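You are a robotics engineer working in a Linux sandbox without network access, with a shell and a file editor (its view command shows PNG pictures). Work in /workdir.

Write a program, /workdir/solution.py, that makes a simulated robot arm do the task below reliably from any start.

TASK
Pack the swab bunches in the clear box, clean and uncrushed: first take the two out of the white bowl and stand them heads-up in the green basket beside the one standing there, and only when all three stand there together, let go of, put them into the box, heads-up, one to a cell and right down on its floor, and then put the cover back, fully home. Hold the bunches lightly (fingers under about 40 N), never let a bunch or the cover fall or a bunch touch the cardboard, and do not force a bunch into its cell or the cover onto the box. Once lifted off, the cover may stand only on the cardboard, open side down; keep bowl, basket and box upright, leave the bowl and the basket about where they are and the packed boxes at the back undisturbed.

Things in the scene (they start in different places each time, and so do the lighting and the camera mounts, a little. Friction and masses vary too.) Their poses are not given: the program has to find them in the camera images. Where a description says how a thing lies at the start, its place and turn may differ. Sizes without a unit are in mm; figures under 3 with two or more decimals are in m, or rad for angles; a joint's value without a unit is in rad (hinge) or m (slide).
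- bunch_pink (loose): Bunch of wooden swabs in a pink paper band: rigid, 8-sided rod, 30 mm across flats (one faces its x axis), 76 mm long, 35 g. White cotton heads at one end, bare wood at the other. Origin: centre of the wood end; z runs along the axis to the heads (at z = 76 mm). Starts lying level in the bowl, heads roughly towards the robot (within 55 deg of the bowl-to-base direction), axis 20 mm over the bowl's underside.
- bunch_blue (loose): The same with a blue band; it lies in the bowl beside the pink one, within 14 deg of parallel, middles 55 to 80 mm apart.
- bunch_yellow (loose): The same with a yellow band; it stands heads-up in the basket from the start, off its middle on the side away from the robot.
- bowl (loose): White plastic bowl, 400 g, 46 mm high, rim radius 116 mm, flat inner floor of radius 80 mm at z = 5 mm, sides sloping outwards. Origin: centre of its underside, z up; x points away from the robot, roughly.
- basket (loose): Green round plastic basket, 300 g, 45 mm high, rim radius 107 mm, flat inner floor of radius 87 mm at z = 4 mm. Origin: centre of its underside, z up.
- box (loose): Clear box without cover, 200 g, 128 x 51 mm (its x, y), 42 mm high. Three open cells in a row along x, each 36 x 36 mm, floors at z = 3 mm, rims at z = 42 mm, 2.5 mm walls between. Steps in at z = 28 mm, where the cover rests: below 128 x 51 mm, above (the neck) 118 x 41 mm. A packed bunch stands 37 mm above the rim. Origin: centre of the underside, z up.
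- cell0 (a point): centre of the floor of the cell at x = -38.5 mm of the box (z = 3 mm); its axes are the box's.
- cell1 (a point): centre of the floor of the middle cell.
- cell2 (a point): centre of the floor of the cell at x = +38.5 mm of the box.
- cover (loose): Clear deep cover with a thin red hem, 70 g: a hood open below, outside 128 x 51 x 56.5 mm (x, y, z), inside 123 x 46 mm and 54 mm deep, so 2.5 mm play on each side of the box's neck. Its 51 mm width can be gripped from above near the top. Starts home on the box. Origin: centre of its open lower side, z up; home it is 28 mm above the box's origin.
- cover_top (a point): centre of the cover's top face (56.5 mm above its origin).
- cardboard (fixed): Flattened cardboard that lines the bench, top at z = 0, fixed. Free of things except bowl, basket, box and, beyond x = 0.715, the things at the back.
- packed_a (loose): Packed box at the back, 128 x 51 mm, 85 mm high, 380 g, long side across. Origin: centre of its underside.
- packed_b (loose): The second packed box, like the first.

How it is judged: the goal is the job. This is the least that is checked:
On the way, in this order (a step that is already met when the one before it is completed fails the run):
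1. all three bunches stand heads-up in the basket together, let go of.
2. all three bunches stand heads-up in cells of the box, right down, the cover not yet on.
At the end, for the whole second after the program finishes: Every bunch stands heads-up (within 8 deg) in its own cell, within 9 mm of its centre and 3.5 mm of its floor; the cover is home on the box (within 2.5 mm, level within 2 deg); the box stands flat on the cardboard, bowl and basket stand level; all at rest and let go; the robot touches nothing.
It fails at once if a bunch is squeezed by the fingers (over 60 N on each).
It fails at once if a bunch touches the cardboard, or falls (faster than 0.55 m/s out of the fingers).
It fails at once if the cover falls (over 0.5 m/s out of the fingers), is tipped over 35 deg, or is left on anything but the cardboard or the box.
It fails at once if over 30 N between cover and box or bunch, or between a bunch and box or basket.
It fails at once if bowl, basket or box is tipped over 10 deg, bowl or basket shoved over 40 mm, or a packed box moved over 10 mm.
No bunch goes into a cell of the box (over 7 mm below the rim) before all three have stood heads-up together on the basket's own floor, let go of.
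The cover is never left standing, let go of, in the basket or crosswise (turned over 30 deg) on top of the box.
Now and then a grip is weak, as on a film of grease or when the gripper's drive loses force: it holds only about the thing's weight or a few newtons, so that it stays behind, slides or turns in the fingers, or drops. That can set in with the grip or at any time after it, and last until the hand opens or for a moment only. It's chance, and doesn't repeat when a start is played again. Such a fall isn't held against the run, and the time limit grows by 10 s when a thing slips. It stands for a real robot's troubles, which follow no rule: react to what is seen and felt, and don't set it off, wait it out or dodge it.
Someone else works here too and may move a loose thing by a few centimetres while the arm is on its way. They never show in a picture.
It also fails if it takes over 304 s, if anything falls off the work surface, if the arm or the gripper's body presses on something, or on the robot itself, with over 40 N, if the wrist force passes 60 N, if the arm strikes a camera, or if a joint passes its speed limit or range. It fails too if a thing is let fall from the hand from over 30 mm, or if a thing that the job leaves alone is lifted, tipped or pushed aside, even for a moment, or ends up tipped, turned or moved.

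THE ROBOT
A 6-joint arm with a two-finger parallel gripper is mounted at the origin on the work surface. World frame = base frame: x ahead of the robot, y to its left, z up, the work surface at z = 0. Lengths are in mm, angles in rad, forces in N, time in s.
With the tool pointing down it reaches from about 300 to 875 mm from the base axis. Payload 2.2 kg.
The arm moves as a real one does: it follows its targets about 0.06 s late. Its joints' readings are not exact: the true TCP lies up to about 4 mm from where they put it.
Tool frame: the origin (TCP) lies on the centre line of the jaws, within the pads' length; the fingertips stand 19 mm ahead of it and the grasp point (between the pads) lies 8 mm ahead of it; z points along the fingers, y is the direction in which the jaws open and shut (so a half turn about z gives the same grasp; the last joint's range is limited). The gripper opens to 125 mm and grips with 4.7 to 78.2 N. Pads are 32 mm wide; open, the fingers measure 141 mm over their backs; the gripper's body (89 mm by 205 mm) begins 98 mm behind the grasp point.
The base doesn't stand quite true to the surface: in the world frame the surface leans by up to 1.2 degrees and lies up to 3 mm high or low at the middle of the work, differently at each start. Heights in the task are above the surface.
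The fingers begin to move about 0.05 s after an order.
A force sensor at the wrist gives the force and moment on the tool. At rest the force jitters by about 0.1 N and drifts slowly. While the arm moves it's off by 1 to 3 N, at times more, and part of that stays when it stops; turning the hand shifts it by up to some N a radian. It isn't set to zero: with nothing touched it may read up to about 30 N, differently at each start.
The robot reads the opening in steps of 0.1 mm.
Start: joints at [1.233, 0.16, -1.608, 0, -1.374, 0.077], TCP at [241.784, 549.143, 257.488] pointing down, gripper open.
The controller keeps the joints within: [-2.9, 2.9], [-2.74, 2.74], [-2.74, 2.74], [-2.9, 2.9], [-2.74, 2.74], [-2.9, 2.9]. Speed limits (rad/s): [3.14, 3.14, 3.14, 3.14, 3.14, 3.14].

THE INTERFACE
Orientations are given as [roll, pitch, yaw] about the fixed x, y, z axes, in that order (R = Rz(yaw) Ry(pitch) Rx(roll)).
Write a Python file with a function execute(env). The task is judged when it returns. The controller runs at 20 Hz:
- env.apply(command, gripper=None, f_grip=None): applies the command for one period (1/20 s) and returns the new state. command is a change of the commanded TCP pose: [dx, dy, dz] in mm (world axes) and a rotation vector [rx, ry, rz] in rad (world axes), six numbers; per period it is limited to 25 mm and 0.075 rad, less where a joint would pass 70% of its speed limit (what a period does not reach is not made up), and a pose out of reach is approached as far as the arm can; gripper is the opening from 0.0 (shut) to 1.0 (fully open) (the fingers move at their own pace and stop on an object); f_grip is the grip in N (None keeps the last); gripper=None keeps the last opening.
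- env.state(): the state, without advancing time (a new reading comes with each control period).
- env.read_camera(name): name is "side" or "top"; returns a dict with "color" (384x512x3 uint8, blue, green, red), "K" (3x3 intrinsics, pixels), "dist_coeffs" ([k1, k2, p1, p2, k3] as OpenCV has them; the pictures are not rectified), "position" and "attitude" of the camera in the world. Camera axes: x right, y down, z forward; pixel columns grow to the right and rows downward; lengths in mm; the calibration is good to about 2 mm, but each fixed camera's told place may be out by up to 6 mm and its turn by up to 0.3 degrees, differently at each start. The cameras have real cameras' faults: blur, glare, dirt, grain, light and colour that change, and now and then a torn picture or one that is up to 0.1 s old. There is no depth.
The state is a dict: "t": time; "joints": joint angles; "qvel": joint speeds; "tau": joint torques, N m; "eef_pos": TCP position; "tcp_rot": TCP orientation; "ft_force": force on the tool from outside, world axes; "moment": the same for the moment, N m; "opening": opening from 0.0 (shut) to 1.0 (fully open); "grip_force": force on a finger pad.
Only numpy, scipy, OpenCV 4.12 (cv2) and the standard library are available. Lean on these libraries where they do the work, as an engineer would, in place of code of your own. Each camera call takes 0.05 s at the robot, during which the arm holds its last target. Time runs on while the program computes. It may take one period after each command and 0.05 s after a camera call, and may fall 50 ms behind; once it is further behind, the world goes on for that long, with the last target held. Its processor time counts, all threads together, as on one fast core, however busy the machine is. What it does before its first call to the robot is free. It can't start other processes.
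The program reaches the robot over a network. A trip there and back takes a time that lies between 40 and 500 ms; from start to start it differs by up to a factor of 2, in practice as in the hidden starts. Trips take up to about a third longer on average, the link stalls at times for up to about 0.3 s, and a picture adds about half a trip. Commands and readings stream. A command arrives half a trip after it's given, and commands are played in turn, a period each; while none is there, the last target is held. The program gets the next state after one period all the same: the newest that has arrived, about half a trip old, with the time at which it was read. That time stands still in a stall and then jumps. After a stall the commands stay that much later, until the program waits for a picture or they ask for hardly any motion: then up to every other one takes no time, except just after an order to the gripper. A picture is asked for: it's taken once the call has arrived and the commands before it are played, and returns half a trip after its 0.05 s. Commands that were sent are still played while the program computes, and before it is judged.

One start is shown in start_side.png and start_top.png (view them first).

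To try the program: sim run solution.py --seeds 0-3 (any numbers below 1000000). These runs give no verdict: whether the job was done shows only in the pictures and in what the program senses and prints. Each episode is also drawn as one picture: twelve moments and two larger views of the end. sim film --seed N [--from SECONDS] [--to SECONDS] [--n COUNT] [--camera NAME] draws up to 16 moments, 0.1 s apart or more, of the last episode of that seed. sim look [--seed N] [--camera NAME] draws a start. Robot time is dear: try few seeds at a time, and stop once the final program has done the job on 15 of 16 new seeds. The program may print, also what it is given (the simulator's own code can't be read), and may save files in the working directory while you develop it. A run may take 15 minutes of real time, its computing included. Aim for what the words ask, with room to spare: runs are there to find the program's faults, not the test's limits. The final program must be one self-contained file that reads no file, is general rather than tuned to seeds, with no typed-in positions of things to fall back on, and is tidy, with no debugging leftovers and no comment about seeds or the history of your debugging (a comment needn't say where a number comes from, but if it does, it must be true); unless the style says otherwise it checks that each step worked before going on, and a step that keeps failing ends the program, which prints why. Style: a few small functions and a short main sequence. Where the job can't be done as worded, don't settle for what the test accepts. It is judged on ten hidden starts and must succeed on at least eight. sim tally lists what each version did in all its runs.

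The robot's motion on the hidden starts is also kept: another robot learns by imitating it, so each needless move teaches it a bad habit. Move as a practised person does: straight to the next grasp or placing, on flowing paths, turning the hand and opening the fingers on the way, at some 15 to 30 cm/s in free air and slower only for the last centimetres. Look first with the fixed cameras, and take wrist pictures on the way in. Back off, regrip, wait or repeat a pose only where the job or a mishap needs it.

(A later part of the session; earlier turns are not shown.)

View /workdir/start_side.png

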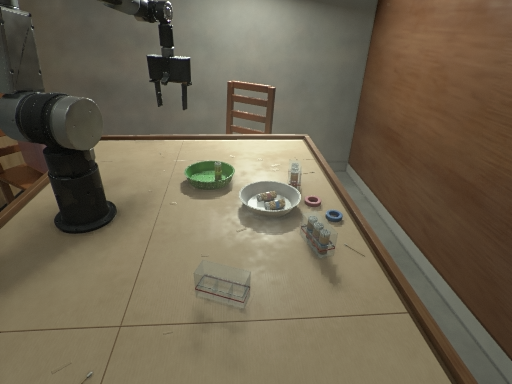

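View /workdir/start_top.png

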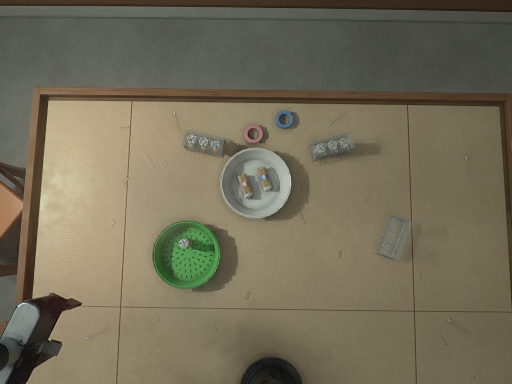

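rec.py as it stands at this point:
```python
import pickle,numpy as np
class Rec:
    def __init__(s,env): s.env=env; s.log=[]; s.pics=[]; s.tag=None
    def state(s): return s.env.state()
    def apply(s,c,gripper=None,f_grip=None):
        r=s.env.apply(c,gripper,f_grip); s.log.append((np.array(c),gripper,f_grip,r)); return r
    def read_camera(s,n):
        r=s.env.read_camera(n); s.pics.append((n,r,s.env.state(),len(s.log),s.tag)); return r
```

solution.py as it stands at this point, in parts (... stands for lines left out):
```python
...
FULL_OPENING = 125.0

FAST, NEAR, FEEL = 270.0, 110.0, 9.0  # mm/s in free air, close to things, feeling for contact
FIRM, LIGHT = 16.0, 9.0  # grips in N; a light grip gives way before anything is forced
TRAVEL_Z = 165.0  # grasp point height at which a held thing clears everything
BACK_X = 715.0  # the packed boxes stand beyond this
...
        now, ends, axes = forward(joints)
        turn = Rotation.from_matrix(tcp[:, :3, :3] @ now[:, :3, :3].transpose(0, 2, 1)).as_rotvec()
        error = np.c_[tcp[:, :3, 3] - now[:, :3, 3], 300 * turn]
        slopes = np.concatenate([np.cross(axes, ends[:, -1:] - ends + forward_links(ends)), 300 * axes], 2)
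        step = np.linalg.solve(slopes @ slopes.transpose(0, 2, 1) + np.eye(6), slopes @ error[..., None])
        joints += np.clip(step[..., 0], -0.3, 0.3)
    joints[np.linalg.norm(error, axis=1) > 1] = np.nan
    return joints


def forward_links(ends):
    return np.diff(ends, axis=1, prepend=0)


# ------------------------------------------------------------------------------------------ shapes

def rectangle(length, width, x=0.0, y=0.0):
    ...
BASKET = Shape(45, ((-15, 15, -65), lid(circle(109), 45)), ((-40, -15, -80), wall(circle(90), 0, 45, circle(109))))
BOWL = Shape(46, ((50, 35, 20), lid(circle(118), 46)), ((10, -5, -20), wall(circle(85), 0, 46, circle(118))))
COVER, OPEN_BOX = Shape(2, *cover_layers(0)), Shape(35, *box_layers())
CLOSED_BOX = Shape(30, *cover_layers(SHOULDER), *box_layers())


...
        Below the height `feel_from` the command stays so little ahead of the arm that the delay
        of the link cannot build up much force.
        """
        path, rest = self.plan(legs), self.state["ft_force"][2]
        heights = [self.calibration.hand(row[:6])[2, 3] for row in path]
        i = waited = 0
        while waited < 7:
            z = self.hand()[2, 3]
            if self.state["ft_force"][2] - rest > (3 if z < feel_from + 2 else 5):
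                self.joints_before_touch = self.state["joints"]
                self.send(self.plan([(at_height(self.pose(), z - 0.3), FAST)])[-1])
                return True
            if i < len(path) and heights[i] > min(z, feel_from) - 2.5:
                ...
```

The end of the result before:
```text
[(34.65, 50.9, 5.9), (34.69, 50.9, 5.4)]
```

```bash
cd /workdir; python3 - <<'E'
s=open('solution.py').read()
s=s.replace('''def forward_links(ends):
    return np.diff(ends, axis=1, prepend=0)


''','').replace('''        slopes = np.concatenate([np.cross(axes, ends[:, -1:] - ends + forward_links(ends)), 300 * axes], 2)
''','''        levers = ends[:, -1:] - np.pad(ends[:, :-1], ((0, 0), (1, 0), (0, 0)))
        slopes = np.concatenate([np.cross(axes, levers), 300 * axes], 2)
''').replace("FIRM, LIGHT = 16.0, 9.0","FIRM, LIGHT = 15.0, 8.0").replace("""        path, rest = self.plan(legs), self.state["ft_force"][2]
""","""        path, rest, self.force = self.plan(legs), self.state["ft_force"][2], LIGHT
""").replace('''                self.joints_before_touch = self.state["joints"]
''','')
s+='''

# ------------------------------------------------------------------------------------------- scene

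class Scene:
    """What is believed about the things, and the looks that keep it true."""

    def __init__(self, robot):
        self.robot, self.calibration = robot, robot.calibration
        self.things, self.held, self.in_hand = [], None, None
        top, side = robot.picture("top"), robot.picture("side")
        middle = np.array([540, 0, 0, 0, 0.0])
        self.basket, self.bowl = Thing("basket", BASKET, middle), Thing("bowl", BOWL, middle)
        self.box, self.cover = Thing("box", CLOSED_BOX, middle), Thing("cover", COVER, middle)
        self.bunches = [Thing(name, shape, middle) for name, shape in BUNCHES.items()]
        for dish in (self.basket, self.bowl):
            self.find([top], dish, [middle], (260, 540), step=6)
            self.things.append(dish)
        self.find([top], self.box, fan(middle - [25, 0, 0, 0, 0], 1.4, 0.2), (190, 540), step=4.5)
        self.things.append(self.box)
        for thing in self.things:
            self.find([side], thing, [thing.pose], 25, keep=True)
            self.align(thing)
        lying = np.r_[self.bowl.pose[:2], BOWL_FLOOR + 15, np.arctan2(*self.bowl.pose[1::-1]), -np.pi / 2]
        standing = at_height(self.basket.pose, BASKET_FLOOR + HALF_BUNCH)
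        for bunch, poses in zip(self.bunches, (fan(lying, 1.2, 0.2), fan(lying, 1.2, 0.2), [standing])):
            self.find([top], bunch, poses, 66)
            self.things.append(bunch)
        self.bunches[-1].pose[3] = self.box.pose[3]

    def support(self, pose):
        """The thing under a place (None for the cardboard), its floor's height and its colour."""
        if distance(pose, self.basket.pose) < 100:
            return self.basket, BASKET_FLOOR, GREEN
        if distance(pose, self.bowl.pose) < 105:
            return self.bowl, BOWL_FLOOR, WHITE
        if self.box.gap(np.r_[pose[:2], 0]) < 0:
            return self.box, CELL_FLOOR, CARDBOARD
        return None, 0.0, CARDBOARD

    def ground(self, thing, pose):
        return self.support(pose)[2] if thing.name in BUNCHES else 0

    def clear_for(self, view, thing):
        """Where a view shows a thing unspoilt by the robot and the other things."""
        others = [other for other in self.things if other is not thing]
        if thing.name in BUNCHES:
            eye = view.camera()[:3, 3]
            others = [other for other in others if other.name in BUNCHES and
                      (view.name == "top" or distance(other.pose, eye) < distance(thing.pose, eye))]
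        return view.free_of(self.robot.solids() + [other.solid() for other in others])

    def sight(self, view, thing, pose, clear):
        free = [0, 1] if thing.is_round() else [0, 1, 3]
        return Sighting(view, thing.shape, *fit(view, clear, thing.shape, pose, free))

    def find(self, views, thing, poses, reach, step=3.0, keep=False):
        """Search for a thing about the given poses, and take the best match for it."""
        clears = [self.clear_for(view, thing) for view in views]
        scores = sum(match(view, clear, thing.shape, poses, reach, self.ground(thing, poses[0]), step)
                     for view, clear in zip(views, clears))
        pose, score = best_of(scores, poses, step)
        if not keep:
            thing.put(pose)
        thing.sightings += [self.sight(view, thing, pose, clear) for view, clear in zip(views, clears)]
        if not keep:
            thing.merge()
        return score

    def check(self, view, thing):
        """True if the view shows the thing where believed, False if it does not, None if it cannot tell."""
        thing.merge()
        clear = self.clear_for(view, thing)
        pixels = view.project(thing.solid()).astype(np.float32)[None]
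        visible = cv2.remap(clear, pixels, None, cv2.INTER_NEAREST).mean()
        if visible < 0.4:
            return None
        scores = match(view, clear, thing.shape, [thing.pose], 51, self.ground(thing, thing.pose))
        rows = 2 if view.name == "top" else 3
        near, score = best_of(scores[:, 17 - rows:18 + rows, 15:20], [thing.pose])
        self.note(view, thing, visible, near, score, scores)
        if scores.max() > 1.25 * score + 2 or (view.name == "top" and visible > 0.9 and score < 7):
            return False
        thing.sightings.append(self.sight(view, thing, near, clear))
        thing.merge()
        return True

    def note(self, *args):
        pass

    def align(self, thing):
        """Calibrate with the latest sightings of a thing from above and from the side."""
        latest = {sighting.view.name: sighting for sighting in thing.sightings}
        if len(latest) == 2:
            top, side = latest["top"], latest["side"]
            slack = 1.0 if thing.is_round() else 0.3
            self.calibration.observe(lambda: top.xy() - side.xy(), (top.cov + side.cov)[:2, :2] + slack * np.eye(2))
        for each in self.things:
            each.merge()

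    def see_fingers(self, view):
        """Calibrate with the fingers, if the view shows them."""
        robot = self.robot
        joints, shape = robot.state["joints"], finger_shape(robot.width())
        pose = np.r_[robot.hand()[:3, 3], robot.turn]
        clear = view.free_of(robot.solids()[:-2] + ([self.held.solid()] if self.held and view.name == "top" else []))
        tips = view.project(moved(robot.hand(), shape.points[shape.points[:, 2] < 0])).astype(np.float32)[None]
        if cv2.remap(clear, tips, None, cv2.INTER_NEAREST).mean() < 0.45:
            return
        start, _ = best_of(match(view, clear, shape, [pose], 12), [pose])
        pose, info = fit(view, clear, shape, start, [0, 1])
        seen = Sighting(view, shape, pose, info)

        def mismatch():
            x, y, z = self.calibration.hand(joints)[:3, 3]
            return view.on_level(seen.pixel, z + shape.level) - [x, y]

        self.calibration.observe(mismatch, seen.cov[:2, :2] + 0.2 * np.eye(2))

    def see_held(self, views):
        """Measure how the held thing sits in the hand, for it may have slid or turned."""
        thing, hand = self.held, np.r_[self.robot.hand()[:3, 3], self.robot.turn]
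        turns = np.linspace(-0.9, 0.9, 9) if len(views) > 1 else np.linspace(-0.3, 0.3, 5)
        guesses = [np.r_[moved(placed([0, 0, 0, 0, turn]), self.in_hand[:3]), 0, self.in_hand[4] + turn] - UP * slide
                   for slide in (0, 6, 12, 18) for turn in sorted(turns, key=abs)]
        clears = [self.clear_for(view, thing) for view in views]
        poses = [compose(hand, guess) for guess in guesses]
        scores = sum(match(view, clear, thing.shape, poses, 3, self.ground(thing, hand))
                     for view, clear in zip(views, clears)).max((1, 2))
        best = scores.argmax() if scores.max() > 1.15 * scores[0] + 1 else 0
        free = [0, 2, 4]
        info = np.diag([1.5, 3, 0.05] if best == 0 else [5, 5, 0.15])**2
        info = np.linalg.inv(info)
        total = info @ guesses[best][free]
        for view, clear in zip(views, clears):
            pose, weight = fit(view, clear, thing.shape, guesses[best], free, self.robot.hand())
            weight = np.linalg.inv(2 * np.linalg.inv(weight) + np.diag([0.3, 0.5, 0.005])**2)
            info, total = info + weight, total + weight @ pose[free]
        self.in_hand[free] = np.linalg.solve(info, total)
        self.note(scores, best)

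    def look(self, cameras, things, fingers=False):
        """Take pictures, learn from them, and object if one of the things is not where it was."""
        if fingers:
            for _ in range(2):
                self.robot.send()
        views = [self.robot.picture(name) for name in cameras]
        if self.held:
            self.held.put(compose(self.robot.pose(), self.in_hand))
        if fingers:
            for view in views:
                self.see_fingers(view)
            if self.held:
                self.see_held(views)
        for thing in things:
            if any(self.check(view, thing) is False for view in views):
                raise Mishap(f"{thing.name} is not where it was")
        return views

    def take(self, thing):
        """Note that a thing is in the hand, centred between the jaws."""
        hand = self.robot.pose()
        x, _, z = moved(np.linalg.inv(placed(hand)), thing.pose[:3])
        pitch = thing.pose[4] * np.sign(np.cos(thing.pose[3] - hand[3]))
        self.held, self.in_hand = thing, np.array([x, 0, z, 0, pitch - hand[4]])

    def let_go(self, opening, z):
        """Open the hand and note that what it held stands there with its origin at height z."""
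        self.held.put(np.r_[compose(self.robot.pose(), self.in_hand)[:2], z, self.robot.turn[0], 0])
        self.held = None
        self.robot.release(opening)

    def cell(self, index):
        return compose(self.box.pose, [index * CELL_PITCH, 0, CELL_FLOOR + HALF_BUNCH, 0, 0])

    def standing_in(self, container):
        return [bunch for bunch in self.bunches if bunch is not self.held and bunch.is_round()
                and self.support(bunch.pose)[0] is container]

    def gap(self, points, ignore):
        """How far sets of points keep from the things and from the back of the bench."""
        back = np.maximum(BACK_X - points[..., 0], points[..., 2] - TALLEST)
        return np.min([back] + [thing.gap(points) for thing in self.things if thing not in ignore], axis=(0, -1))

    def survey(self):
        """Find again, from a clear view, whatever is not where it was."""
        top, side = self.look(("top", "side"), [])
        for thing in (self.basket, self.bowl, self.box):
            if thing is not self.box or self.cover not in self.things or self.cover is self.held:
                self.refind(top, side, thing)
        if self.cover in self.things and self.cover is not self.held:
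            if not self.check(top, self.cover):
                self.find_cover(top, side)
            self.refind(top, side, self.box)
        missing = [bunch for bunch in self.bunches if bunch is not self.held and not self.check(top, bunch)]
        self.things = [thing for thing in self.things if thing not in missing]
        for bunch in missing:
            self.find_bunch(top, bunch)
            self.things.append(bunch)

    def refind(self, top, side, thing):
        """Find a dish or the box again, and move the bunches that are in it along."""
        inside = [bunch for bunch in self.bunches if bunch is not self.held and self.support(bunch.pose)[0] is thing]
        before = thing.pose.copy()
        self.things = [other for other in self.things if other not in inside]
        self.find([top], thing, [before] if thing.is_round() else fan(before, 0.5, 0.1), 70)
        self.things += inside
        for bunch in inside:
            local = moved(np.linalg.inv(placed(before)), bunch.pose[:3])
            bunch.put(np.r_[moved(placed(thing.pose), local), bunch.pose[3] + thing.pose[3] - before[3], bunch.pose[4]])
        self.find([top, side], thing, [thing.pose], 6)

    def find_cover(self, top, side):
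        """The cover stands on the cardboard, or rests on the box or on the bunches in it."""
        results = []
        for around, z, reach in ((self.cover, 0, 120), (self.box, SHOULDER, 9), (self.box, CELL_RIM, 30),
                                 (self.box, CELL_FLOOR + 2 * HALF_BUNCH, 30)):
            poses = fan(at_height(around.pose, z), 0.6, 0.12)
            scores = sum(match(view, view.free_of(self.robot.solids()), COVER, poses, reach) for view in (top, side))
            results.append(best_of(scores, poses))
        self.cover.put(max(results, key=lambda result: result[1])[0])

    def find_bunch(self, top, bunch):
        """A bunch lies or stands in a dish, or about where it was last."""
        results, clear = [], self.clear_for(top, bunch)
        for around, reach, ground in ((self.basket, 84, GREEN), (self.bowl, 84, WHITE), (bunch, 180, CARDBOARD)):
            lying = fan(np.r_[around.pose[:2], 18, 0, -np.pi / 2], np.pi - 0.13, 0.26)
            for poses in (lying, [np.r_[around.pose[:2], 41, bunch.pose[3], 0]]):
                pose, score = best_of(match(top, clear, bunch.shape, poses, reach, ground), poses)
                if np.array_equal(self.support(pose)[2], ground) and (pose[0] < BACK_X or around is not bunch):
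                    results.append((pose, score))
        pose, score = max(results, key=lambda result: result[1], default=(None, 0))
        if score < 9:
            raise Mishap(f"{bunch.name} is not to be seen")
        under, floor, _ = self.support(pose)
        z = floor + HALF_BUNCH if pose[4] == 0 else (CELL_RIM if under is self.box else floor) + 15
        self.find([top], bunch, [at_height(pose, z)], 9)


def fan(pose, spread, step):
    """A pose at a range of yaws."""
    count = round(spread / step)
    return [pose + [0, 0, 0, turn, 0] for turn in np.arange(-count, count + 1) * step]


# ---------------------------------------------------------------------------------------- planning

def comfortable(robot, *pose_sets):
    """Joint vectors for the first set of poses, and whether all sets keep off limits and singularities."""
    joints = robot.calibration.joints_for(np.concatenate(pose_sets)).reshape(len(pose_sets), -1, 6)
    good = ((np.abs(joints) < JOINT_RANGE - 0.12).all(-1) & (joints[..., 2] < -0.55)
            & (joints[..., 4] < -0.22) & (joints[..., 4] > -2.1))
    return joints[0], good.all(0)


def backed_off(pose, length):
    return compose(pose, [0, 0, length, 0, 0])


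def lying_grasp(robot, bunch):
    """A grasp of a lying bunch near its heads, leaning over them as far as the arm allows."""
    point = moved(placed(bunch.pose), [0, 0, 15]) + [0, 0, 7]
    yaw = wrap(bunch.pose[3])
    grasps = np.array([np.r_[point, *turn] for lean in np.radians([33, 30, 27, 24, 21, 18])
                       for turn in ((yaw, -lean), (wrap(yaw + np.pi), lean))])
    joints, good = comfortable(robot, grasps, np.array([backed_off(grasp, 60) for grasp in grasps]))
    good &= np.abs(joints[:, 5]) < 2.3
    if not good.any():
        raise Mishap(f"{bunch.name} is out of reach")
    return grasps[good.argmax()]


def basket_place(scene):
    """Where and how turned to stand the held bunch: clear of the others, with little travel."""
    robot, basket, others = scene.robot, scene.basket.pose, scene.standing_in(scene.basket)
    spots = basket[:2] + circle(48, 12)
    room = np.array([min([distance(spot, other.pose) for other in others] + [72]) for spot in spots])
    shadowed = np.array([sum(abs(spot[0] - other.pose[0]) < 28 for other in others) for spot in spots])
    yaws = np.arctan2(basket[1], basket[0]) + np.arange(-2.2, 2.3, 0.2)
    places = np.array([np.r_[spot, BASKET_FLOOR + HALF_BUNCH, yaw, 0] for spot in spots[room > room.max() - 8]
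                       for yaw in yaws])
    offsets = np.array([hand_for([0, 0, 0, yaw, 0], scene.in_hand) for yaw in yaws])
    hands = places * [1, 1, 1, 0, 0] + np.tile(offsets, (len(places) // len(yaws), 1))
    joints, good = comfortable(robot, hands * [1, 1, 0, 1, 1] + TRAVEL_Z * UP, hands)
    blocks = hand_blocks(52)
    rails = np.concatenate([np.linspace(block, np.roll(block, step, 0), 6).reshape(-1, 3)
                            for block in (blocks[0], *blocks[3:]) for step in (1, 2)])
    transforms = placed(hands)
    points = rails @ transforms[:, :3, :3].transpose(0, 2, 1) + transforms[:, None, :3, 3]
    gap = scene.gap(points, ignore=(scene.held, scene.basket))
    cost = (np.abs(joints - robot.joints).max(1) + 0.15 * np.maximum(18 - gap, 0)
            + 0.3 * np.repeat(shadowed[room > room.max() - 8], len(yaws)))
    if not (good & (gap > -3)).any():
        raise Mishap("no way to stand it in the basket")
    return places[np.where(good & (gap > -3), cost, np.inf).argmin()]


def parking_place(scene):
    """Free cardboard near the box where the cover hides nothing from the side camera."""
    box = scene.box.pose
    places = np.array([box + [dx, dy, 0, 0, 0] for dx in (-165, 165) for dy in np.arange(-300, 100, 20)])
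    outline = np.concatenate([np.linspace(corner, corner * flip, 8) for corner in ([64, 47, 0], [-64, -47, 0])
                              for flip in (np.array([1, -1, 1]), np.array([-1, 1, 1]))])
    gap = scene.gap(np.array([moved(placed(place), outline) for place in places]), ignore=(scene.cover, scene.box))
    cost = np.abs(places[:, 1] - box[1]) + 10 * np.maximum(45 - gap, 0) + 10 * np.maximum(340 - places[:, 0], 0)
    return places[cost.argmin()]


# ------------------------------------------------------------------------------------------- steps

def grasp_from_above(scene, thing, yaw, height, opening, checks):
    """Come down on a standing thing and stop with the grasp point `height` above its origin."""
    robot = scene.robot
    grasp = lambda: np.r_[thing.pose[:2], thing.pose[2] + height, yaw(), 0]
    leave = [(robot.pose() + 25 * UP, NEAR)] if robot.pose()[2] < 100 else []
    robot.travel(grasp() + 55 * UP, *leave, height=135, opening=opening)
    scene.look(["side"], [thing] + checks, fingers=True)
    if robot.lower((grasp() + 35 * UP, NEAR), (grasp(), NEAR)):
        raise Mishap(f"the fingers met something on the way to {thing.name}")


def pick_lying(scene, bunch):
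    robot = scene.robot
    robot.travel(backed_off(lying_grasp(robot, bunch), 60), *leave_legs(robot), height=135, opening=49)
    views = scene.look(["top", "side"], [], fingers=True)
    if scene.check(views[0], bunch) is False:
        raise Mishap(f"{bunch.name} is not where it was")
    for other in scene.standing_in(scene.basket):
        if scene.check(views[0], other) is False:
            raise Mishap(f"{other.name} is not where it was")
    grasp = lying_grasp(robot, bunch)
    if robot.lower((backed_off(grasp, 38), NEAR), (backed_off(grasp, 4), NEAR), (grasp, 15), feel_from=grasp[2] + 2):
        if robot.pose()[2] > grasp[2] + 8:
            raise Mishap(f"the fingers met something on the way to {bunch.name}")
        robot.move((robot.pose() + 2.5 * UP, NEAR))
    robot.grip(30, FIRM)
    scene.take(bunch)


def leave_legs(robot):
    """The first leg of a move that starts with the open fingers around something."""
    pose = robot.pose()
    return [(backed_off(pose, 30) + 12 * UP, NEAR)] if pose[2] < 100 else []


def set_down(scene, place, margin):
    """Lower the held thing onto a place; return how much higher than expected it touched, or None."""
    robot, hand = scene.robot, hand_for(place, scene.in_hand)
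    above = at_height(hand, min(robot.pose()[2], hand[2] + 60))
    touched = robot.lower((above, 1.5 * NEAR), (hand + margin * UP, NEAR), (hand - 7 * UP, FEEL),
                          feel_from=hand[2] + margin)
    return robot.pose()[2] - hand[2] if touched else None


def stand_in_basket(scene):
    robot = scene.robot
    hover = at_height(hand_for(basket_place(scene), scene.in_hand), TRAVEL_Z - 10)
    lift = [(at_height(robot.pose(), 75), 1.5 * NEAR)] if robot.pose()[2] < 75 else []
    robot.travel(hover, *lift, height=125)
    views = scene.look(["top", "side"], [], fingers=True)
    for thing in [scene.basket] + scene.standing_in(scene.basket):
        if scene.check(views[0], thing) is False or thing is scene.basket and scene.check(views[1], thing) is False:
            raise Mishap(f"{thing.name} is not where it was")
    excess = set_down(scene, basket_place(scene), 5)
    if excess is not None and excess > 25:
        raise Mishap("the bunch met something on its way down")
    scene.let_go(52, BASKET_FLOOR + HALF_BUNCH)


def pick_standing(scene, bunch):
    robot = scene.robot
    yaw = scene.box.pose[3] + wrap(bunch.pose[3] - scene.box.pose[3], np.pi / 4)
    grasp_from_above(scene, bunch, lambda: yaw, 21, 56, [scene.box])
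    robot.grip(30, FIRM)
    scene.take(bunch)
    scene.look(["top"], [scene.box, scene.cover] + scene.standing_in(scene.box))


def pick_cover(scene):
    robot, box, cover = scene.robot, scene.box, scene.cover
    thing = box if box.shape is CLOSED_BOX else cover
    grasp_from_above(scene, thing, lambda: thing.pose[3], 43 + SHOULDER * (thing is box), 78, [])
    robot.grip(51, FIRM)
    if thing is box:
        side, = scene.look(["side"], [], fingers=True)
        seen, joints = scene.sight(side, box, box.pose, scene.clear_for(side, box)), robot.state["joints"]
        across = robot.hand()[:2, 1]
        scene.calibration.observe(lambda: across @ (seen.xy() - scene.calibration.hand(joints)[:2, 3]),
                                  across @ seen.cov[:2, :2] @ across)
        scene.align(box)
        cover.put(np.r_[seen.xy(), SHOULDER, robot.turn[0], 0])
        box.shape = OPEN_BOX
        scene.things.append(cover)
    scene.take(cover)


def park_cover(scene):
    robot, place = scene.robot, parking_place(scene)
    hand, start = hand_for(place, scene.in_hand), robot.pose()
    height = max(hand[2] + 80, start[2] + 50 * (start[2] < 150))
    touched = robot.lower((start + 15 * UP, NEAR), (at_height(start, height), FAST), (at_height(hand, height), FAST),
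                          (hand + 30 * UP, FAST), (hand + 4 * UP, NEAR), (hand - 8 * UP, FEEL), feel_from=hand[2] + 4)
    if touched and robot.pose()[2] > hand[2] + 28:
        raise Mishap("the cover met something on its way down")
    scene.let_go(78, 0)


def mean_wrench(robot):
    """The force and moment on the tool once the arm has come to rest."""
    readings = []
    for _ in range(14):
        robot.send()
        readings.append(np.r_[robot.state["ft_force"], robot.state["moment"]])
    return np.mean(readings[-6:], axis=0)


def side_of_touch(scene):
    """Lift the held thing off what stopped it; return the direction from its middle to where it rested."""
    robot = scene.robot
    pressed = mean_wrench(robot)
    robot.move((robot.pose() + 4 * UP, 20))
    force, moment = np.split(pressed - mean_wrench(robot), 2)
    depth = SENSOR_HEIGHT - scene.in_hand[2] - scene.held.shape.points[:, 2].min()
    offset = (1000 * np.array([-moment[1], moment[0]]) - depth * force[:2]) / max(force[2], 1)
    offset -= (compose(robot.pose(), scene.in_hand) - robot.pose())[:2]
    return offset


def insert(scene, goal, drop, things):
    """Carry the held thing over the box and lower it to goal(), which lies `drop` below the rim."""
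    robot, box = scene.robot, scene.box
    hover = hand_for(goal(), scene.in_hand) + (drop + 62) * UP
    lift = [(robot.pose() + 20 * UP, NEAR)] if robot.pose()[2] < 100 else []
    robot.travel(hover, *lift, height=hover[2])
    scene.look(["side"], things, fingers=True)
    nudge = np.zeros(5)
    for attempt in range(6):
        hand = hand_for(goal(), scene.in_hand) + nudge
        rim = hand + drop * UP
        legs = [(at_height(rim, min(robot.pose()[2], rim[2] + 48)), NEAR), (rim + 3 * UP, NEAR), (rim - 3 * UP, 14),
                (hand + 3 * UP, 70), (hand - 5 * UP, FEEL)]
        if not robot.lower(*legs, feel_from=hand[2] + 3) or robot.pose()[2] < hand[2] + drop / 2:
            return
        offset = side_of_touch(scene)
        print("blocked", robot.pose()[2] - rim[2], offset)
        nudge[:2] += offset / np.linalg.norm(offset) * (1.8 if scene.held is scene.cover else -2.2)
    raise Mishap(f"{scene.held.name} does not go in")


def put_in_cell(scene):
    taken = [bunch.pose for bunch in scene.standing_in(scene.box)]
    index = next(i for i in (1, 0, -1) if all(distance(scene.cell(i), pose) > CELL_PITCH / 2 for pose in taken))
    insert(scene, lambda: scene.cell(index), CELL_RIM - CELL_FLOOR, [scene.box])
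    scene.let_go(50, CELL_FLOOR + HALF_BUNCH)
    scene.look(["top"], scene.standing_in(scene.basket))


def put_cover_on(scene):
    robot, box = scene.robot, scene.box
    insert(scene, lambda: at_height(box.pose, SHOULDER), CELL_RIM - SHOULDER, [box])
    scene.let_go(78, SHOULDER)
    robot.move((robot.pose() + 25 * UP, NEAR), (robot.pose() + 75 * UP, FAST))


def cover_is_home(scene):
    side, = scene.look(["side"], [])
    clear = side.free_of(scene.robot.solids())
    poses = [at_height(scene.box.pose, z) for z in np.arange(SHOULDER, 85, 4)]
    scores = [match(side, clear, COVER, [pose], 3).max() for pose in poses]
    pose, _ = fit(side, clear, COVER, poses[np.argmax(scores)][2] * UP, [0, 2, 4], placed(scene.box.pose))
    scene.cover.put(compose(scene.box.pose, pose * [1, 1, 1, 1, 0]))
    return pose[2] < SHOULDER + 3 and abs(pose[4]) < 0.035


def recover(scene):
    """Withdraw to where the arm hides nothing, and take stock."""
    robot = scene.robot
    if scene.held and robot.has_lost_hold():
        scene.held.put(compose(robot.pose(), scene.in_hand * [1, 1, 1, 1, 0]) * [1, 1, 0, 1, 0])
        scene.held = None
    if not scene.held:
        robot.release(max(robot.width() + 22, 50) if robot.opening == 0 else robot.opening)
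    pose = robot.pose()
    lookout = np.r_[300, pose[1], 200, pose[3], pose[4] if scene.held else 0]
    robot.travel(lookout, *([(pose + 40 * UP, NEAR)] if pose[2] < 110 else []))
    scene.survey()


def next_step(scene):
    """The step that the state of things calls for, or None when the job is done."""
    held, cover, packed = scene.held, scene.cover, scene.standing_in(scene.box)
    standing = scene.standing_in(scene.basket)
    strays = [bunch for bunch in scene.bunches if bunch not in standing + packed and bunch is not held]
    uncovered = cover in scene.things and cover.pose[2] == 0
    if held is cover:
        return (put_cover_on,) if len(packed) == 3 else (park_cover,)
    if held:
        return (put_in_cell,) if uncovered and abs(scene.in_hand[4]) < 0.6 else (stand_in_basket,)
    if strays:
        stray = min(strays, key=lambda bunch: distance(bunch.pose, scene.robot.pose()))
        return pick_standing if stray.is_round() else pick_lying, stray
    if standing and uncovered:
        return pick_standing, min(standing, key=lambda bunch: bunch.pose[1])
    if standing or uncovered or not cover_is_home(scene):
        return (pick_cover,)
    return None


def execute(env):
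    scene = Scene(Robot(env))
    failures, troubled = {}, False
    while True:
        step = (recover,)
        try:
            step = (recover,) if troubled else next_step(scene)
            if step is None:
                print("Done: the bunches are packed and the cover is home.")
                return
            step[0](scene, *step[1:])
            troubled = False
        except Mishap as mishap:
            name, troubled = step[0].__name__, True
            failures[name] = failures.get(name, 0) + 1
            print(f"{env.state()['t']:.0f} s, {name}: {mishap}")
            if failures[name] >= TRIES:
                print(f"Stopped: {name} keeps failing.")
                return
'''
s=s.replace("TRIES = 5","SENSOR_HEIGHT = 255.0  # of the force sensor above the grasp point\nTRIES = 5")
open('solution.py','w').write(s)
E
cat > dev.py <<'E'
import sys,time,pickle,copy,traceback; sys.path.insert(0,'/workdir')
import numpy as np
import solution as S
from rec import Rec
np.set_printoptions(suppress=True,linewidth=220,precision=2)
def instrument(env,out,lines):
    def P(*a): lines.append('%5.1f '%env.state()['t']+' '.join(str(x) for x in a))
    S.print=lambda *a:(P('!!',*a),print(*a))
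    def wrapf(obj,name,after):
        f=getattr(obj,name); f=getattr(f,'orig',f)
        def g(*a,**k):
            t=time.process_time(); r=f(*a,**k); after(r,time.process_time()-t,*a,**k); return r
        g.__name__=name; g.orig=f; setattr(obj,name,g)
    def snap(v): v=copy.copy(v); v.calibration=copy.copy(v.calibration); v.calibration.errors=v.calibration.errors.copy(); return v
    def fit(r,t,view,clear,shape,pose,free,base=np.eye(4)):
        nm=next((k for k in('BASKET','BOWL','COVER','OPEN_BOX','CLOSED_BOX') if getattr(S,k) is shape),None) or next((k for k,v in S.BUNCHES.items() if v is shape),'fingers')
        out.append((env.state()['t'],nm,snap(view),clear,shape,np.array(pose),list(free),base,r[0].copy(),r[1]))
        P('    fit#%d'%(len(out)-1),view.name,nm,r[0]*[1,1,1,57.3,57.3],'d',((r[0]-pose)*[1,1,1,57.3,57.3])[free],'sd',np.sqrt(np.diag(np.linalg.inv(r[1])))*np.array([1,1,1,57,57])[free],'%dms'%(t*1e3))
    wrapf(S,'fit',fit)
    wrapf(S.Calibration,'observe',lambda r,t,c,*a:P('    observe',r[0],'+-',np.sqrt(np.diag(r[1])),'chi2 %.1f'%(r[0]@np.linalg.solve(r[1],r[0]))))
    wrapf(S.Scene,'find',lambda r,t,s,v,th,*a,**k:P('  find',th.name,th.pose,'score %.1f %dms'%(r,t*1e3)))
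    wrapf(S.Scene,'check',lambda r,t,s,v,th:P('  check',v.name,th.name,r,th.pose*[1,1,1,57.3,57.3],'%dms'%(t*1e3)))
    wrapf(S.Scene,'see_held',lambda r,t,s,v:P('  held',s.in_hand*[1,1,1,57.3,57.3],'%dms'%(t*1e3)))
    wrapf(S.Scene,'take',lambda r,t,s,v:P('  take',v.name,s.in_hand*[1,1,1,57.3,57.3],'w %.1f'%s.robot.width()))
    wrapf(S.Robot,'lower',lambda r,t,s,*l,**k:P('  lower',r,s.pose()*[1,1,1,57.3,57.3],'last leg z %.1f'%l[-1][0][2],'q',s.joints))
    wrapf(S,'next_step',lambda r,t,s:P('STEP',r and r[0].__name__,r and [x.name for x in r[1:]]))
    def note(s,*a):
        if len(a)==2: P('    heldscores',a[0][0],a[0].max(),a[1])
        else: P('    vis %.2f near %.1f max %.1f'%(a[2],a[4],a[5].max()),(a[3]-a[1].pose)[:2],(S.best_of(a[5],[a[1].pose])[0]-a[1].pose)[:2])
    S.Scene.note=note
def execute(env):
    env=Rec(env); out=[]; lines=[]; instrument(env,out,lines)
    try: S.execute(env)
    except Exception: lines.append(traceback.format_exc()); print(lines[-1])
    k=int(env.pics[0][1]['position'][2]*1000); print('KEY',k)
    for o in out: o[2].image=None
    open('/workdir/runs/%d.txt'%k,'w').write('\n'.join(lines)+'\n')
E
python3 - <<'E'
s=open('/workdir/dev.py').read()
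s=s.replace("    for o in out: o[2].image=None\n","""    ims={}
    for o in out: o[2].image=ims.setdefault(id(o[2].image),(o[2].image,o[2].image.astype('uint8')))[1]
    out=[o[:3]+(np.packbits(o[3]>0),)+o[4:] for o in out]
    pickle.dump((out,env.log,env.pics),open('/workdir/runs/%d.pkl'%k,'wb'))
""")
open('/workdir/dev.py','w').write(s)
E
mkdir -p runs
cat > go.sh <<'E'
#!/bin/bash
cd /workdir; sim run ${2:-dev.py} --seeds $1 > last.out; grep -v 'KEY\|printed' last.out
python3 - <<'P'
import re,os
for s,k in re.findall(r'seed (\d+): (?:(?!\nseed \d+:).)*?KEY (\d+)',open('last.out').read(),re.S):
    for e in('txt','pkl'): os.replace(f'runs/{k}.{e}',f'runs/s{s}.{e}')
P
E
chmod +x go.sh
cat > t5.py <<'E'
import dev,pickle,sys,numpy as np,solution as S
class F:
    def __init__(s,d): s.d=d
    def state(s): return s.d['s']
    def read_camera(s,n): return s.d[n][0]
for i in range(16):
    env=F(pickle.load(open(f'data/s{i}.pkl','rb')));out=[];lines=[];dev.instrument(env,out,lines)
    sc=S.Scene(S.Robot(env))
    print(i,*[l[6:] for l in lines if 'fit#' not in l or len(sys.argv)>1],sep='\n')
    for b in sc.bunches[:2]:
        g=S.lying_grasp(sc.robot,b); sc.robot.joints=sc.calibration.joints_for(g[None])[0]; sc.robot.turn=g[3:]; sc.take(b)
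        p=S.basket_place(sc); b.put(p); sc.held=None; print('   grasp',g*[1,1,1,57,57],'place',(p-sc.basket.pose)*[1,1,1,57,57])
    print('   park',S.parking_place(sc))
E
OMP_NUM_THREADS=1 python3 t5.py
```

```text
0
  find basket [630.66 -20.86   0.     0.     0.  ] score 38.0 65ms
  find bowl [554.64 352.92   0.     0.     0.  ] score 33.4 65ms
  find box [ 477.26 -231.77    0.     -0.01    0.  ] score 27.9 199ms
  find basket [630.66 -20.86   0.     0.     0.  ] score 43.3 41ms
    observe [4.89 0.24] +- [ 7.27 18.58] chi2 0.5
  find bowl [552.26 353.02   0.     0.     0.  ] score 17.5 31ms
    observe [  0.4 -12.2] +- [2.61 9.7 ] chi2 1.6
  find box [ 474.76 -232.76    0.     -0.01    0.  ] score 40.8 57ms
    observe [-0.3  -1.38] +- [1.88 3.38] chi2 0.2
  find pink [564.11 384.67  20.     0.04  -1.57] score 24.6 52ms
  find blue [553.33 318.27  20.     0.1   -1.57] score 20.0 55ms
  find yellow [670.12 -27.39  42.     0.     0.  ] score 22.3 17ms
   grasp [549.12 384.06  27.     2.34 -32.83] place [-33.94 -33.94  42.   -93.04   0.  ]
   grasp [538.41 316.72  27.     5.9  -32.83] place [-33.94  33.94  42.   100.76   0.  ]
   park [ 310.03 -231.87    0.     -0.01    0.  ]
1
  find basket [484.34 387.8    0.     0.     0.  ] score 44.2 40ms
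  find bowl [589.16  -3.24   0.     0.     0.  ] score 34.9 42ms
  find box [ 516.52 -191.07    0.      0.31    0.  ] score 30.8 176ms
  find basket [484.34 387.8    0.     0.     0.  ] score 42.3 30ms
    observe [-6.81 17.9 ] +- [ 7.69 22.53] chi2 1.4
  find bowl [592.27  -4.45   0.     0.     0.  ] score 32.4 32ms
    observe [-1.23  4.73] +- [2.36 6.98] chi2 0.8
  find box [ 520.38 -194.41    0.      0.31    0.  ] score 43.7 64ms
    observe [ 1.81 -2.82] +- [1.72 2.78] chi2 2.1
  find pink [590.24  31.55  20.     0.09  -1.57] score 24.3 52ms
  find blue [605.86 -33.88  20.     0.04  -1.57] score 23.9 62ms
  find yellow [527.7  388.33  42.     0.     0.  ] score 21.3 18ms
   grasp [575.29  30.26  27.     4.89 -29.85] place [-12.42 -46.36  42.   152.44   0.  ]
   grasp [590.87 -34.44  27.     2.12 -29.85] place [-46.36  12.42  42.   141.04   0.  ]
   park [ 353.73 -193.33    0.      0.3     0.  ]
2
  find basket [681.76   9.57   0.     0.     0.  ] score 40.8 43ms
  find bowl [543.85 282.05   0.     0.     0.  ] score 34.4 48ms
  find box [ 498.43 -230.8     0.     -0.36    0.  ] score 26.6 165ms
  find basket [681.76   9.57   0.     0.     0.  ] score 42.4 35ms
    observe [ 2.75 -2.83] +- [ 7.56 18.64] chi2 0.2
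  find bowl [542.38 282.16   0.     0.     0.  ] score 10.7 37ms
    observe [  0.34 -10.18] +- [2.57 7.29] chi2 2.0
  find box [ 496.73 -231.31    0.     -0.36    0.  ] score 45.0 73ms
    observe [-0.96  1.3 ] +- [1.96 4.11] chi2 0.3
  find pink [554.5  315.35  20.    -0.11  -1.57] score 23.2 59ms
  find blue [547.11 243.48  20.    -0.    -1.57] score 22.5 74ms
  find yellow [723.77   5.94  42.     0.     0.  ] score 22.0 19ms
   grasp [539.59 317.03  27.    -6.38 -32.83] place [ -46.36  -12.42   42.   -113.16    0.  ]
   grasp [532.11 243.51  27.    -0.11 -32.83] place [-12.42  46.36  42.   126.24   0.  ]
   park [ 332.63 -231.4     0.     -0.35    0.  ]
3
  find basket [568.19 327.39   0.     0.     0.  ] score 38.9 42ms
  find bowl [529.89  51.9    0.     0.     0.  ] score 34.4 46ms
  find box [ 490.75 -196.5     0.      0.52    0.  ] score 29.1 185ms
  find basket [568.19 327.39   0.     0.     0.  ] score 37.6 41ms
    observe [-0.89 13.85] +- [ 7.74 22.96] chi2 0.4
  find bowl [530.73  51.18   0.     0.     0.  ] score 21.4 51ms
    observe [-0.09 -0.04] +- [2.12 5.07] chi2 0.0
  find box [ 491.53 -197.83    0.      0.52    0.  ] score 43.3 107ms
    observe [ 0.01 -0.39] +- [1.84 3.14] chi2 0.0
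  find pink [526.45  85.21  20.     0.22  -1.57] score 22.1 81ms
  find blue [545.38  23.58  20.     0.17  -1.57] score 23.8 76ms
  find yellow [611.25 332.54  42.     0.     0.  ] score 19.4 28ms
   grasp [511.81  81.94  27.    12.54 -29.85] place [-33.94 -33.94  42.   143.78   0.  ]
   grasp [530.59  21.06  27.     9.61 -29.85] place [-33.94  33.94  42.   143.78   0.  ]
   park [ 326.52 -197.66    0.      0.53    0.  ]
4
  find basket [652.02  -6.36   0.     0.     0.  ] score 42.2 36ms
  find bowl [555.24 237.58   0.     0.     0.  ] score 34.8 43ms
  find box [ 485.95 -138.66    0.      0.37    0.  ] score 31.1 179ms
  find basket [652.02  -6.36   0.     0.     0.  ] score 35.6 36ms
    observe [-2.13 -3.51] +- [ 7.36 18.13] chi2 0.1
  find bowl [556.13 237.59   0.     0.     0.  ] score 24.5 32ms
    observe [ 2.55 -2.28] +- [2.29 6.02] chi2 1.4
  find box [ 487.   -139.27    0.      0.37    0.  ] score 39.6 57ms
    observe [-0.15 -2.91] +- [1.72 3.41] chi2 0.8
  find pink [576.32 268.22  20.    -0.41  -1.57] score 23.7 56ms
  find blue [551.22 201.34  20.    -0.29  -1.57] score 23.9 56ms
  find yellow [699.66  -9.87  42.     0.     0.  ] score 21.6 18ms
   grasp [562.58 274.23  27.   -23.5  -32.83] place [ -33.94   33.94   42.   -103.11    0.  ]
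   grasp [536.86 205.66  27.   -16.64 -32.83] place [-33.94 -33.94  42.   -80.31   0.  ]
   park [ 322.12 -137.9     0.      0.36    0.  ]
5
  find basket [608.61 276.21   0.     0.     0.  ] score 41.8 39ms
  find bowl [648.56 -48.24   0.     0.     0.  ] score 40.5 43ms
  find box [ 450.44 -277.92    0.      0.21    0.  ] score 27.3 174ms
  find basket [608.61 276.21   0.     0.     0.  ] score 36.9 34ms
    observe [  1.52 -12.23] +- [ 7.77 22.94] chi2 0.4
  find bowl [647.15 -47.29   0.     0.     0.  ] score 20.7 36ms
    observe [-1.81  7.15] +- [2.29 6.43] chi2 2.5
  find box [ 450.98 -279.66    0.      0.21    0.  ] score 44.9 71ms
    observe [-1.12  4.83] +- [2.04 3.7 ] chi2 2.0
  find pink [671.01 -20.35  20.    -0.32  -1.57] score 21.7 53ms
  find blue [651.49 -82.87  20.    -0.32  -1.57] score 22.2 53ms
  find yellow [648.98 275.59  42.     0.     0.  ] score 18.3 17ms
   grasp [656.76 -15.68  27.   -18.04 -32.83] place [-46.36 -12.42  42.   -78.5    0.  ]
   grasp [637.27 -78.11  27.   -18.39 -29.85] place [-12.42  46.36  42.   103.9    0.  ]
   park [ 616.96 -281.4     0.      0.22    0.  ]
6
  find basket [562.89  94.76   0.     0.     0.  ] score 44.2 40ms
  find bowl [490.49 353.93   0.     0.     0.  ] score 34.0 42ms
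  find box [ 595.82 -202.59    0.      0.65    0.  ] score 20.9 176ms
  find basket [562.89  94.76   0.     0.     0.  ] score 41.2 34ms
    observe [ -4.85 -12.18] +- [ 7.32 19.07] chi2 0.8
  find bowl [492.78 353.58   0.     0.     0.  ] score 27.6 33ms
    observe [-1.35 -4.44] +- [2.24 6.55] chi2 0.8
  find box [ 597.49 -201.46    0.      0.65    0.  ] score 44.7 71ms
    observe [ 1.49 -3.56] +- [1.94 3.53] chi2 1.7
  find pink [493.71 392.69  20.    -0.08  -1.57] score 21.8 53ms
  find blue [505.61 327.94  20.    -0.03  -1.57] score 22.8 54ms
  find yellow [600.96 105.45  42.     0.     0.  ] score 19.0 17ms
   grasp [478.76 393.91  27.    -4.63 -32.83] place [-33.94 -33.94  42.   -35.94   0.  ]
   grasp [490.61 328.4   27.    -1.74 -32.83] place [-33.94  33.94  42.    55.26   0.  ]
   park [ 430.95 -199.58    0.      0.64    0.  ]
7
  find basket [464.9  368.27   0.     0.     0.  ] score 39.8 46ms
  find bowl [464.86  91.65   0.     0.     0.  ] score 34.8 47ms
  find box [ 452.71 -164.85    0.     -0.28    0.  ] score 27.7 178ms
  find basket [464.9  368.27   0.     0.     0.  ] score 28.5 30ms
    observe [  3.1  -15.11] +- [ 7.73 23.65] chi2 0.6
  find bowl [463.66  92.21   0.     0.     0.  ] score 20.2 30ms
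    observe [-0.05  4.2 ] +- [2.1  5.67] chi2 0.6
  find box [ 451.52 -164.74    0.     -0.28    0.  ] score 45.5 49ms
    observe [0.33 0.64] +- [1.84 3.14] chi2 0.1
  find pink [473.2  126.23  20.    -0.15  -1.57] score 23.0 50ms
  find blue [466.4   53.04  20.     0.02  -1.57] score 25.0 52ms
  find yellow [505.38 379.57  42.     0.     0.  ] score 19.8 17ms
   grasp [458.38 128.5   27.    -8.68 -26.86] place [-33.94 -33.94  42.   -30.2    0.  ]
   grasp [451.4   52.69  27.     1.35 -20.89] place [-12.42  46.36  42.   140.8    0.  ]
   park [ 616.21 -165.06    0.     -0.28    0.  ]
8
  find basket [552.51 -18.98   0.     0.     0.  ] score 42.4 40ms
  find bowl [446.38 267.42   0.     0.     0.  ] score 31.4 45ms
  find box [ 568.48 -316.66    0.     -0.48    0.  ] score 26.7 195ms
  find basket [552.51 -18.98   0.     0.     0.  ] score 45.6 37ms
    observe [0.85 5.58] +- [ 7.11 16.68] chi2 0.1
  find bowl [445.87 267.29   0.     0.     0.  ] score 25.8 28ms
    observe [-0.38  0.22] +- [2.32 6.82] chi2 0.0
  find box [ 568.1  -317.69    0.     -0.48    0.  ] score 50.7 62ms
    observe [-0.39 -2.02] +- [1.91 3.08] chi2 0.5
  find pink [445.5  305.08  20.     0.13  -1.57] score 23.7 64ms
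  find blue [455.99 239.89  20.     0.14  -1.57] score 24.3 51ms
  find yellow [593.82 -17.82  42.     0.     0.  ] score 20.2 17ms
   grasp [430.63 303.12  27.     7.45 -32.83] place [-46.36 -12.42  42.   -47.55   0.  ]
   grasp [441.14 237.79  27.     8.01 -29.85] place [-12.42  46.36  42.    66.45   0.  ]
   park [ 403.44 -316.51    0.     -0.49    0.  ]
9
  find basket [457.07 363.03   0.     0.     0.  ] score 41.0 37ms
  find bowl [505.99  92.4    0.     0.     0.  ] score 32.2 41ms
  find box [ 562.14 -244.11    0.      0.35    0.  ] score 25.2 192ms
  find basket [457.07 363.03   0.     0.     0.  ] score 40.0 37ms
    observe [14.22  0.63] +- [ 7.73 21.55] chi2 3.4
  find bowl [499.91  92.15   0.     0.     0.  ] score 24.2 38ms
    observe [-1.34 -0.63] +- [2.09 5.31] chi2 0.4
  find box [ 557.21 -244.21    0.      0.35    0.  ] score 45.4 68ms
    observe [-0.1  -1.41] +- [2.07 3.54] chi2 0.2
  find pink [489.72 129.59  20.     0.34  -1.57] score 22.2 51ms
  find blue [523.11  69.86  20.     0.42  -1.57] score 22.9 62ms
  find yellow [494.11 369.82  42.     0.     0.  ] score 18.6 16ms
   grasp [475.58 124.57  27.    19.44 -26.86] place [-12.42  46.36  42.   152.64   0.  ]
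   grasp [509.41  63.74  27.    23.94 -32.83] place [-46.36 -12.42  42.   141.24   0.  ]
   park [ 392.28 -243.54    0.      0.34    0.  ]
10
  find basket [650.24   3.81   0.     0.     0.  ] score 40.8 34ms
  find bowl [481.83 192.57   0.     0.     0.  ] score 36.0 38ms
  find box [ 587.26 -191.2     0.      0.33    0.  ] score 27.0 154ms
  find basket [650.24   3.81   0.     0.     0.  ] score 38.2 32ms
    observe [ -0.15 -13.48] +- [ 7.35 17.95] chi2 0.6
  find bowl [481.75 192.99   0.     0.     0.  ] score 25.1 28ms
    observe [  1.66 -10.47] +- [2.22 5.41] chi2 4.0
  find box [ 586.55 -190.58    0.      0.33    0.  ] score 38.6 53ms
    observe [-0.67 -3.39] +- [1.66 3.35] chi2 1.2
  find pink [502.04 223.8   20.    -0.27  -1.57] score 23.6 50ms
  find blue [482.48 163.8   20.    -0.37  -1.57] score 24.7 51ms
  find yellow [693.86   1.    42.     0.     0.  ] score 20.9 16ms
   grasp [487.58 227.76  27.   -15.24 -32.83] place [ -46.36   12.42   42.   -102.1     0.  ]
   grasp [468.49 169.23  27.   -21.12 -32.83] place [ 12.42  46.36  42.   125.9    0.  ]
   park [ 422.08 -188.95    0.      0.32    0.  ]
11
  find basket [565.09 113.88   0.     0.     0.  ] score 42.1 34ms
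  find bowl [448.29 364.47   0.     0.     0.  ] score 28.8 46ms
  find box [ 706.76 -211.85    0.      1.32    0.  ] score 24.6 185ms
  find basket [565.09 113.88   0.     0.     0.  ] score 30.6 30ms
    observe [-7.42 -1.48] +- [ 7.37 18.4 ] chi2 1.0
  find bowl [451.78 364.4    0.     0.     0.  ] score 7.9 26ms
    observe [1.13 0.79] +- [2.52 6.57] chi2 0.2
  find box [ 710.38 -212.01    0.      1.32    0.  ] score 22.5 39ms
    observe [-1.28 -5.14] +- [2.24 3.8 ] chi2 2.0
  find pink [464.64 395.04  20.    -0.12  -1.57] score 23.1 49ms
  find blue [450.39 328.8   20.    -0.13  -1.57] score 24.1 67ms
  find yellow [607.84 128.82  42.     0.     0.  ] score 17.7 21ms
   grasp [449.75 396.9   27.    -7.09 -32.83] place [-33.94 -33.94  42.   -34.34   0.  ]
   grasp [435.52 330.77  27.    -7.49 -32.83] place [-33.94  33.94  42.    56.86   0.  ]
   park [ 545.65 -210.45    0.      1.31    0.  ]
12
  find basket [583.81 308.28   0.     0.     0.  ] score 40.9 37ms
  find bowl [500.25  17.58   0.     0.     0.  ] score 38.7 41ms
  find box [ 664.25 -125.18    0.     -0.2     0.  ] score 34.6 175ms
  find basket [583.81 308.28   0.     0.     0.  ] score 43.3 42ms
    observe [9.41 2.6 ] +- [ 7.69 21.17] chi2 1.5
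  find bowl [496.25  17.61   0.     0.     0.  ] score 31.4 50ms
    observe [-1.06 -3.02] +- [2.11 4.99] chi2 0.6
  find box [ 660.56 -123.94    0.     -0.2     0.  ] score 46.1 61ms
    observe [-2.36 -4.92] +- [1.86 3.62] chi2 2.8
  find pink [514.46  50.38  20.    -0.26  -1.57] score 21.5 50ms
  find blue [496.53 -16.29  20.    -0.18  -1.57] score 23.7 50ms
  find yellow [625.91 298.59  42.     0.     0.  ] score 20.5 17ms
   grasp [499.99  54.3   27.   -15.08 -29.85] place [-46.36 -12.42  42.   -63.44   0.  ]
   grasp [481.77 -13.6   27.   -10.26 -23.88] place [-12.42  46.36  42.   153.16   0.  ]
   park [ 496.47 -204.42    0.     -0.19    0.  ]
13
  find basket [606.83 284.46   0.     0.     0.  ] score 39.3 32ms
  find bowl [539.55 -81.76   0.     0.     0.  ] score 37.5 34ms
  find box [ 546.19 -320.59    0.      0.15    0.  ] score 21.1 143ms
  find basket [606.83 284.46   0.     0.     0.  ] score 41.7 29ms
    observe [ 6.65 -3.41] +- [ 7.75 21.9 ] chi2 0.8
  find bowl [536.61 -81.28   0.     0.     0.  ] score 30.4 32ms
    observe [ 0.87 -0.11] +- [2.26 6.15] chi2 0.2
  find box [ 542.57 -319.96    0.      0.15    0.  ] score 47.9 60ms
    observe [0.61 0.98] +- [1.82 2.55] chi2 0.2
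  find pink [554.13 -47.67  20.    -0.3   -1.57] score 21.5 50ms
  find blue [ 535.38 -114.91   20.     -0.18   -1.57] score 23.6 50ms
  find yellow [639.57 288.72  42.     0.     0.  ] score 18.1 16ms
   grasp [539.81 -43.22  27.   -17.16 -32.83] place [-33.94 -33.94  42.   -77.5    0.  ]
   grasp [ 520.61 -112.3    27.    -10.    -29.85] place [-12.42  46.36  42.   150.5    0.  ]
   park [ 377.05 -320.52    0.      0.13    0.  ]
14
  find basket [472.31 359.91   0.     0.     0.  ] score 42.9 37ms
  find bowl [514.    84.77   0.     0.     0.  ] score 37.6 41ms
  find box [ 625.15 -211.23    0.      0.05    0.  ] score 29.2 141ms
  find basket [472.31 359.91   0.     0.     0.  ] score 40.2 25ms
    observe [-0.46 21.54] +- [ 7.65 21.75] chi2 1.0
  find bowl [514.21  83.66   0.     0.     0.  ] score 26.3 29ms
    observe [-0.05 -2.88] +- [2.08 5.07] chi2 0.3
  find box [ 625.57 -212.53    0.      0.05    0.  ] score 39.8 48ms
    observe [ 0.83 -2.91] +- [2.07 3.68] chi2 0.9
  find pink [506.83 118.43  20.     0.47  -1.57] score 22.0 50ms
  find blue [535.5   60.84  20.     0.37  -1.57] score 24.9 50ms
  find yellow [511.72 380.6   42.     0.     0.  ] score 19.8 18ms
   grasp [493.46 111.63  27.    26.82 -32.83] place [-46.36 -12.42  42.   128.44   0.  ]
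   grasp [521.51  55.43  27.    21.07 -32.83] place [ 12.42 -46.36  42.   -31.16   0.  ]
   park [ 459.58 -210.98    0.      0.06    0.  ]
15
  find basket [ 557.56 -124.95    0.      0.      0.  ] score 44.1 39ms
  find bowl [496.45 219.93   0.     0.     0.  ] score 36.7 39ms
  find box [ 482.2  -315.8     0.      0.02    0.  ] score 25.5 155ms
  find basket [ 557.56 -124.95    0.      0.      0.  ] score 42.5 34ms
    observe [ 0.88 11.37] +- [ 7.02 16.13] chi2 0.5
  find bowl [496.19 219.56   0.     0.     0.  ] score 25.0 29ms
    observe [-0.58 -7.4 ] +- [2.4  8.03] chi2 0.9
  find box [ 481.73 -319.09    0.      0.02    0.  ] score 45.5 53ms
    observe [0.43 0.74] +- [1.71 2.57] chi2 0.2
  find pink [522.21 244.02  20.    -0.48  -1.57] score 22.1 52ms
  find blue [490.53 183.54  20.    -0.51  -1.57] score 23.9 49ms
  find yellow [ 594.1  -131.89   42.      0.      0.  ] score 21.5 15ms
   grasp [508.87 250.88  27.   -27.09 -32.83] place [-46.36  12.42  42.   -69.81   0.  ]
   grasp [477.43 190.84  27.   -28.99 -32.83] place [ -12.42  -46.36   42.   -104.01    0.  ]
   park [ 316.33 -319.78    0.      0.02    0.  ]
```

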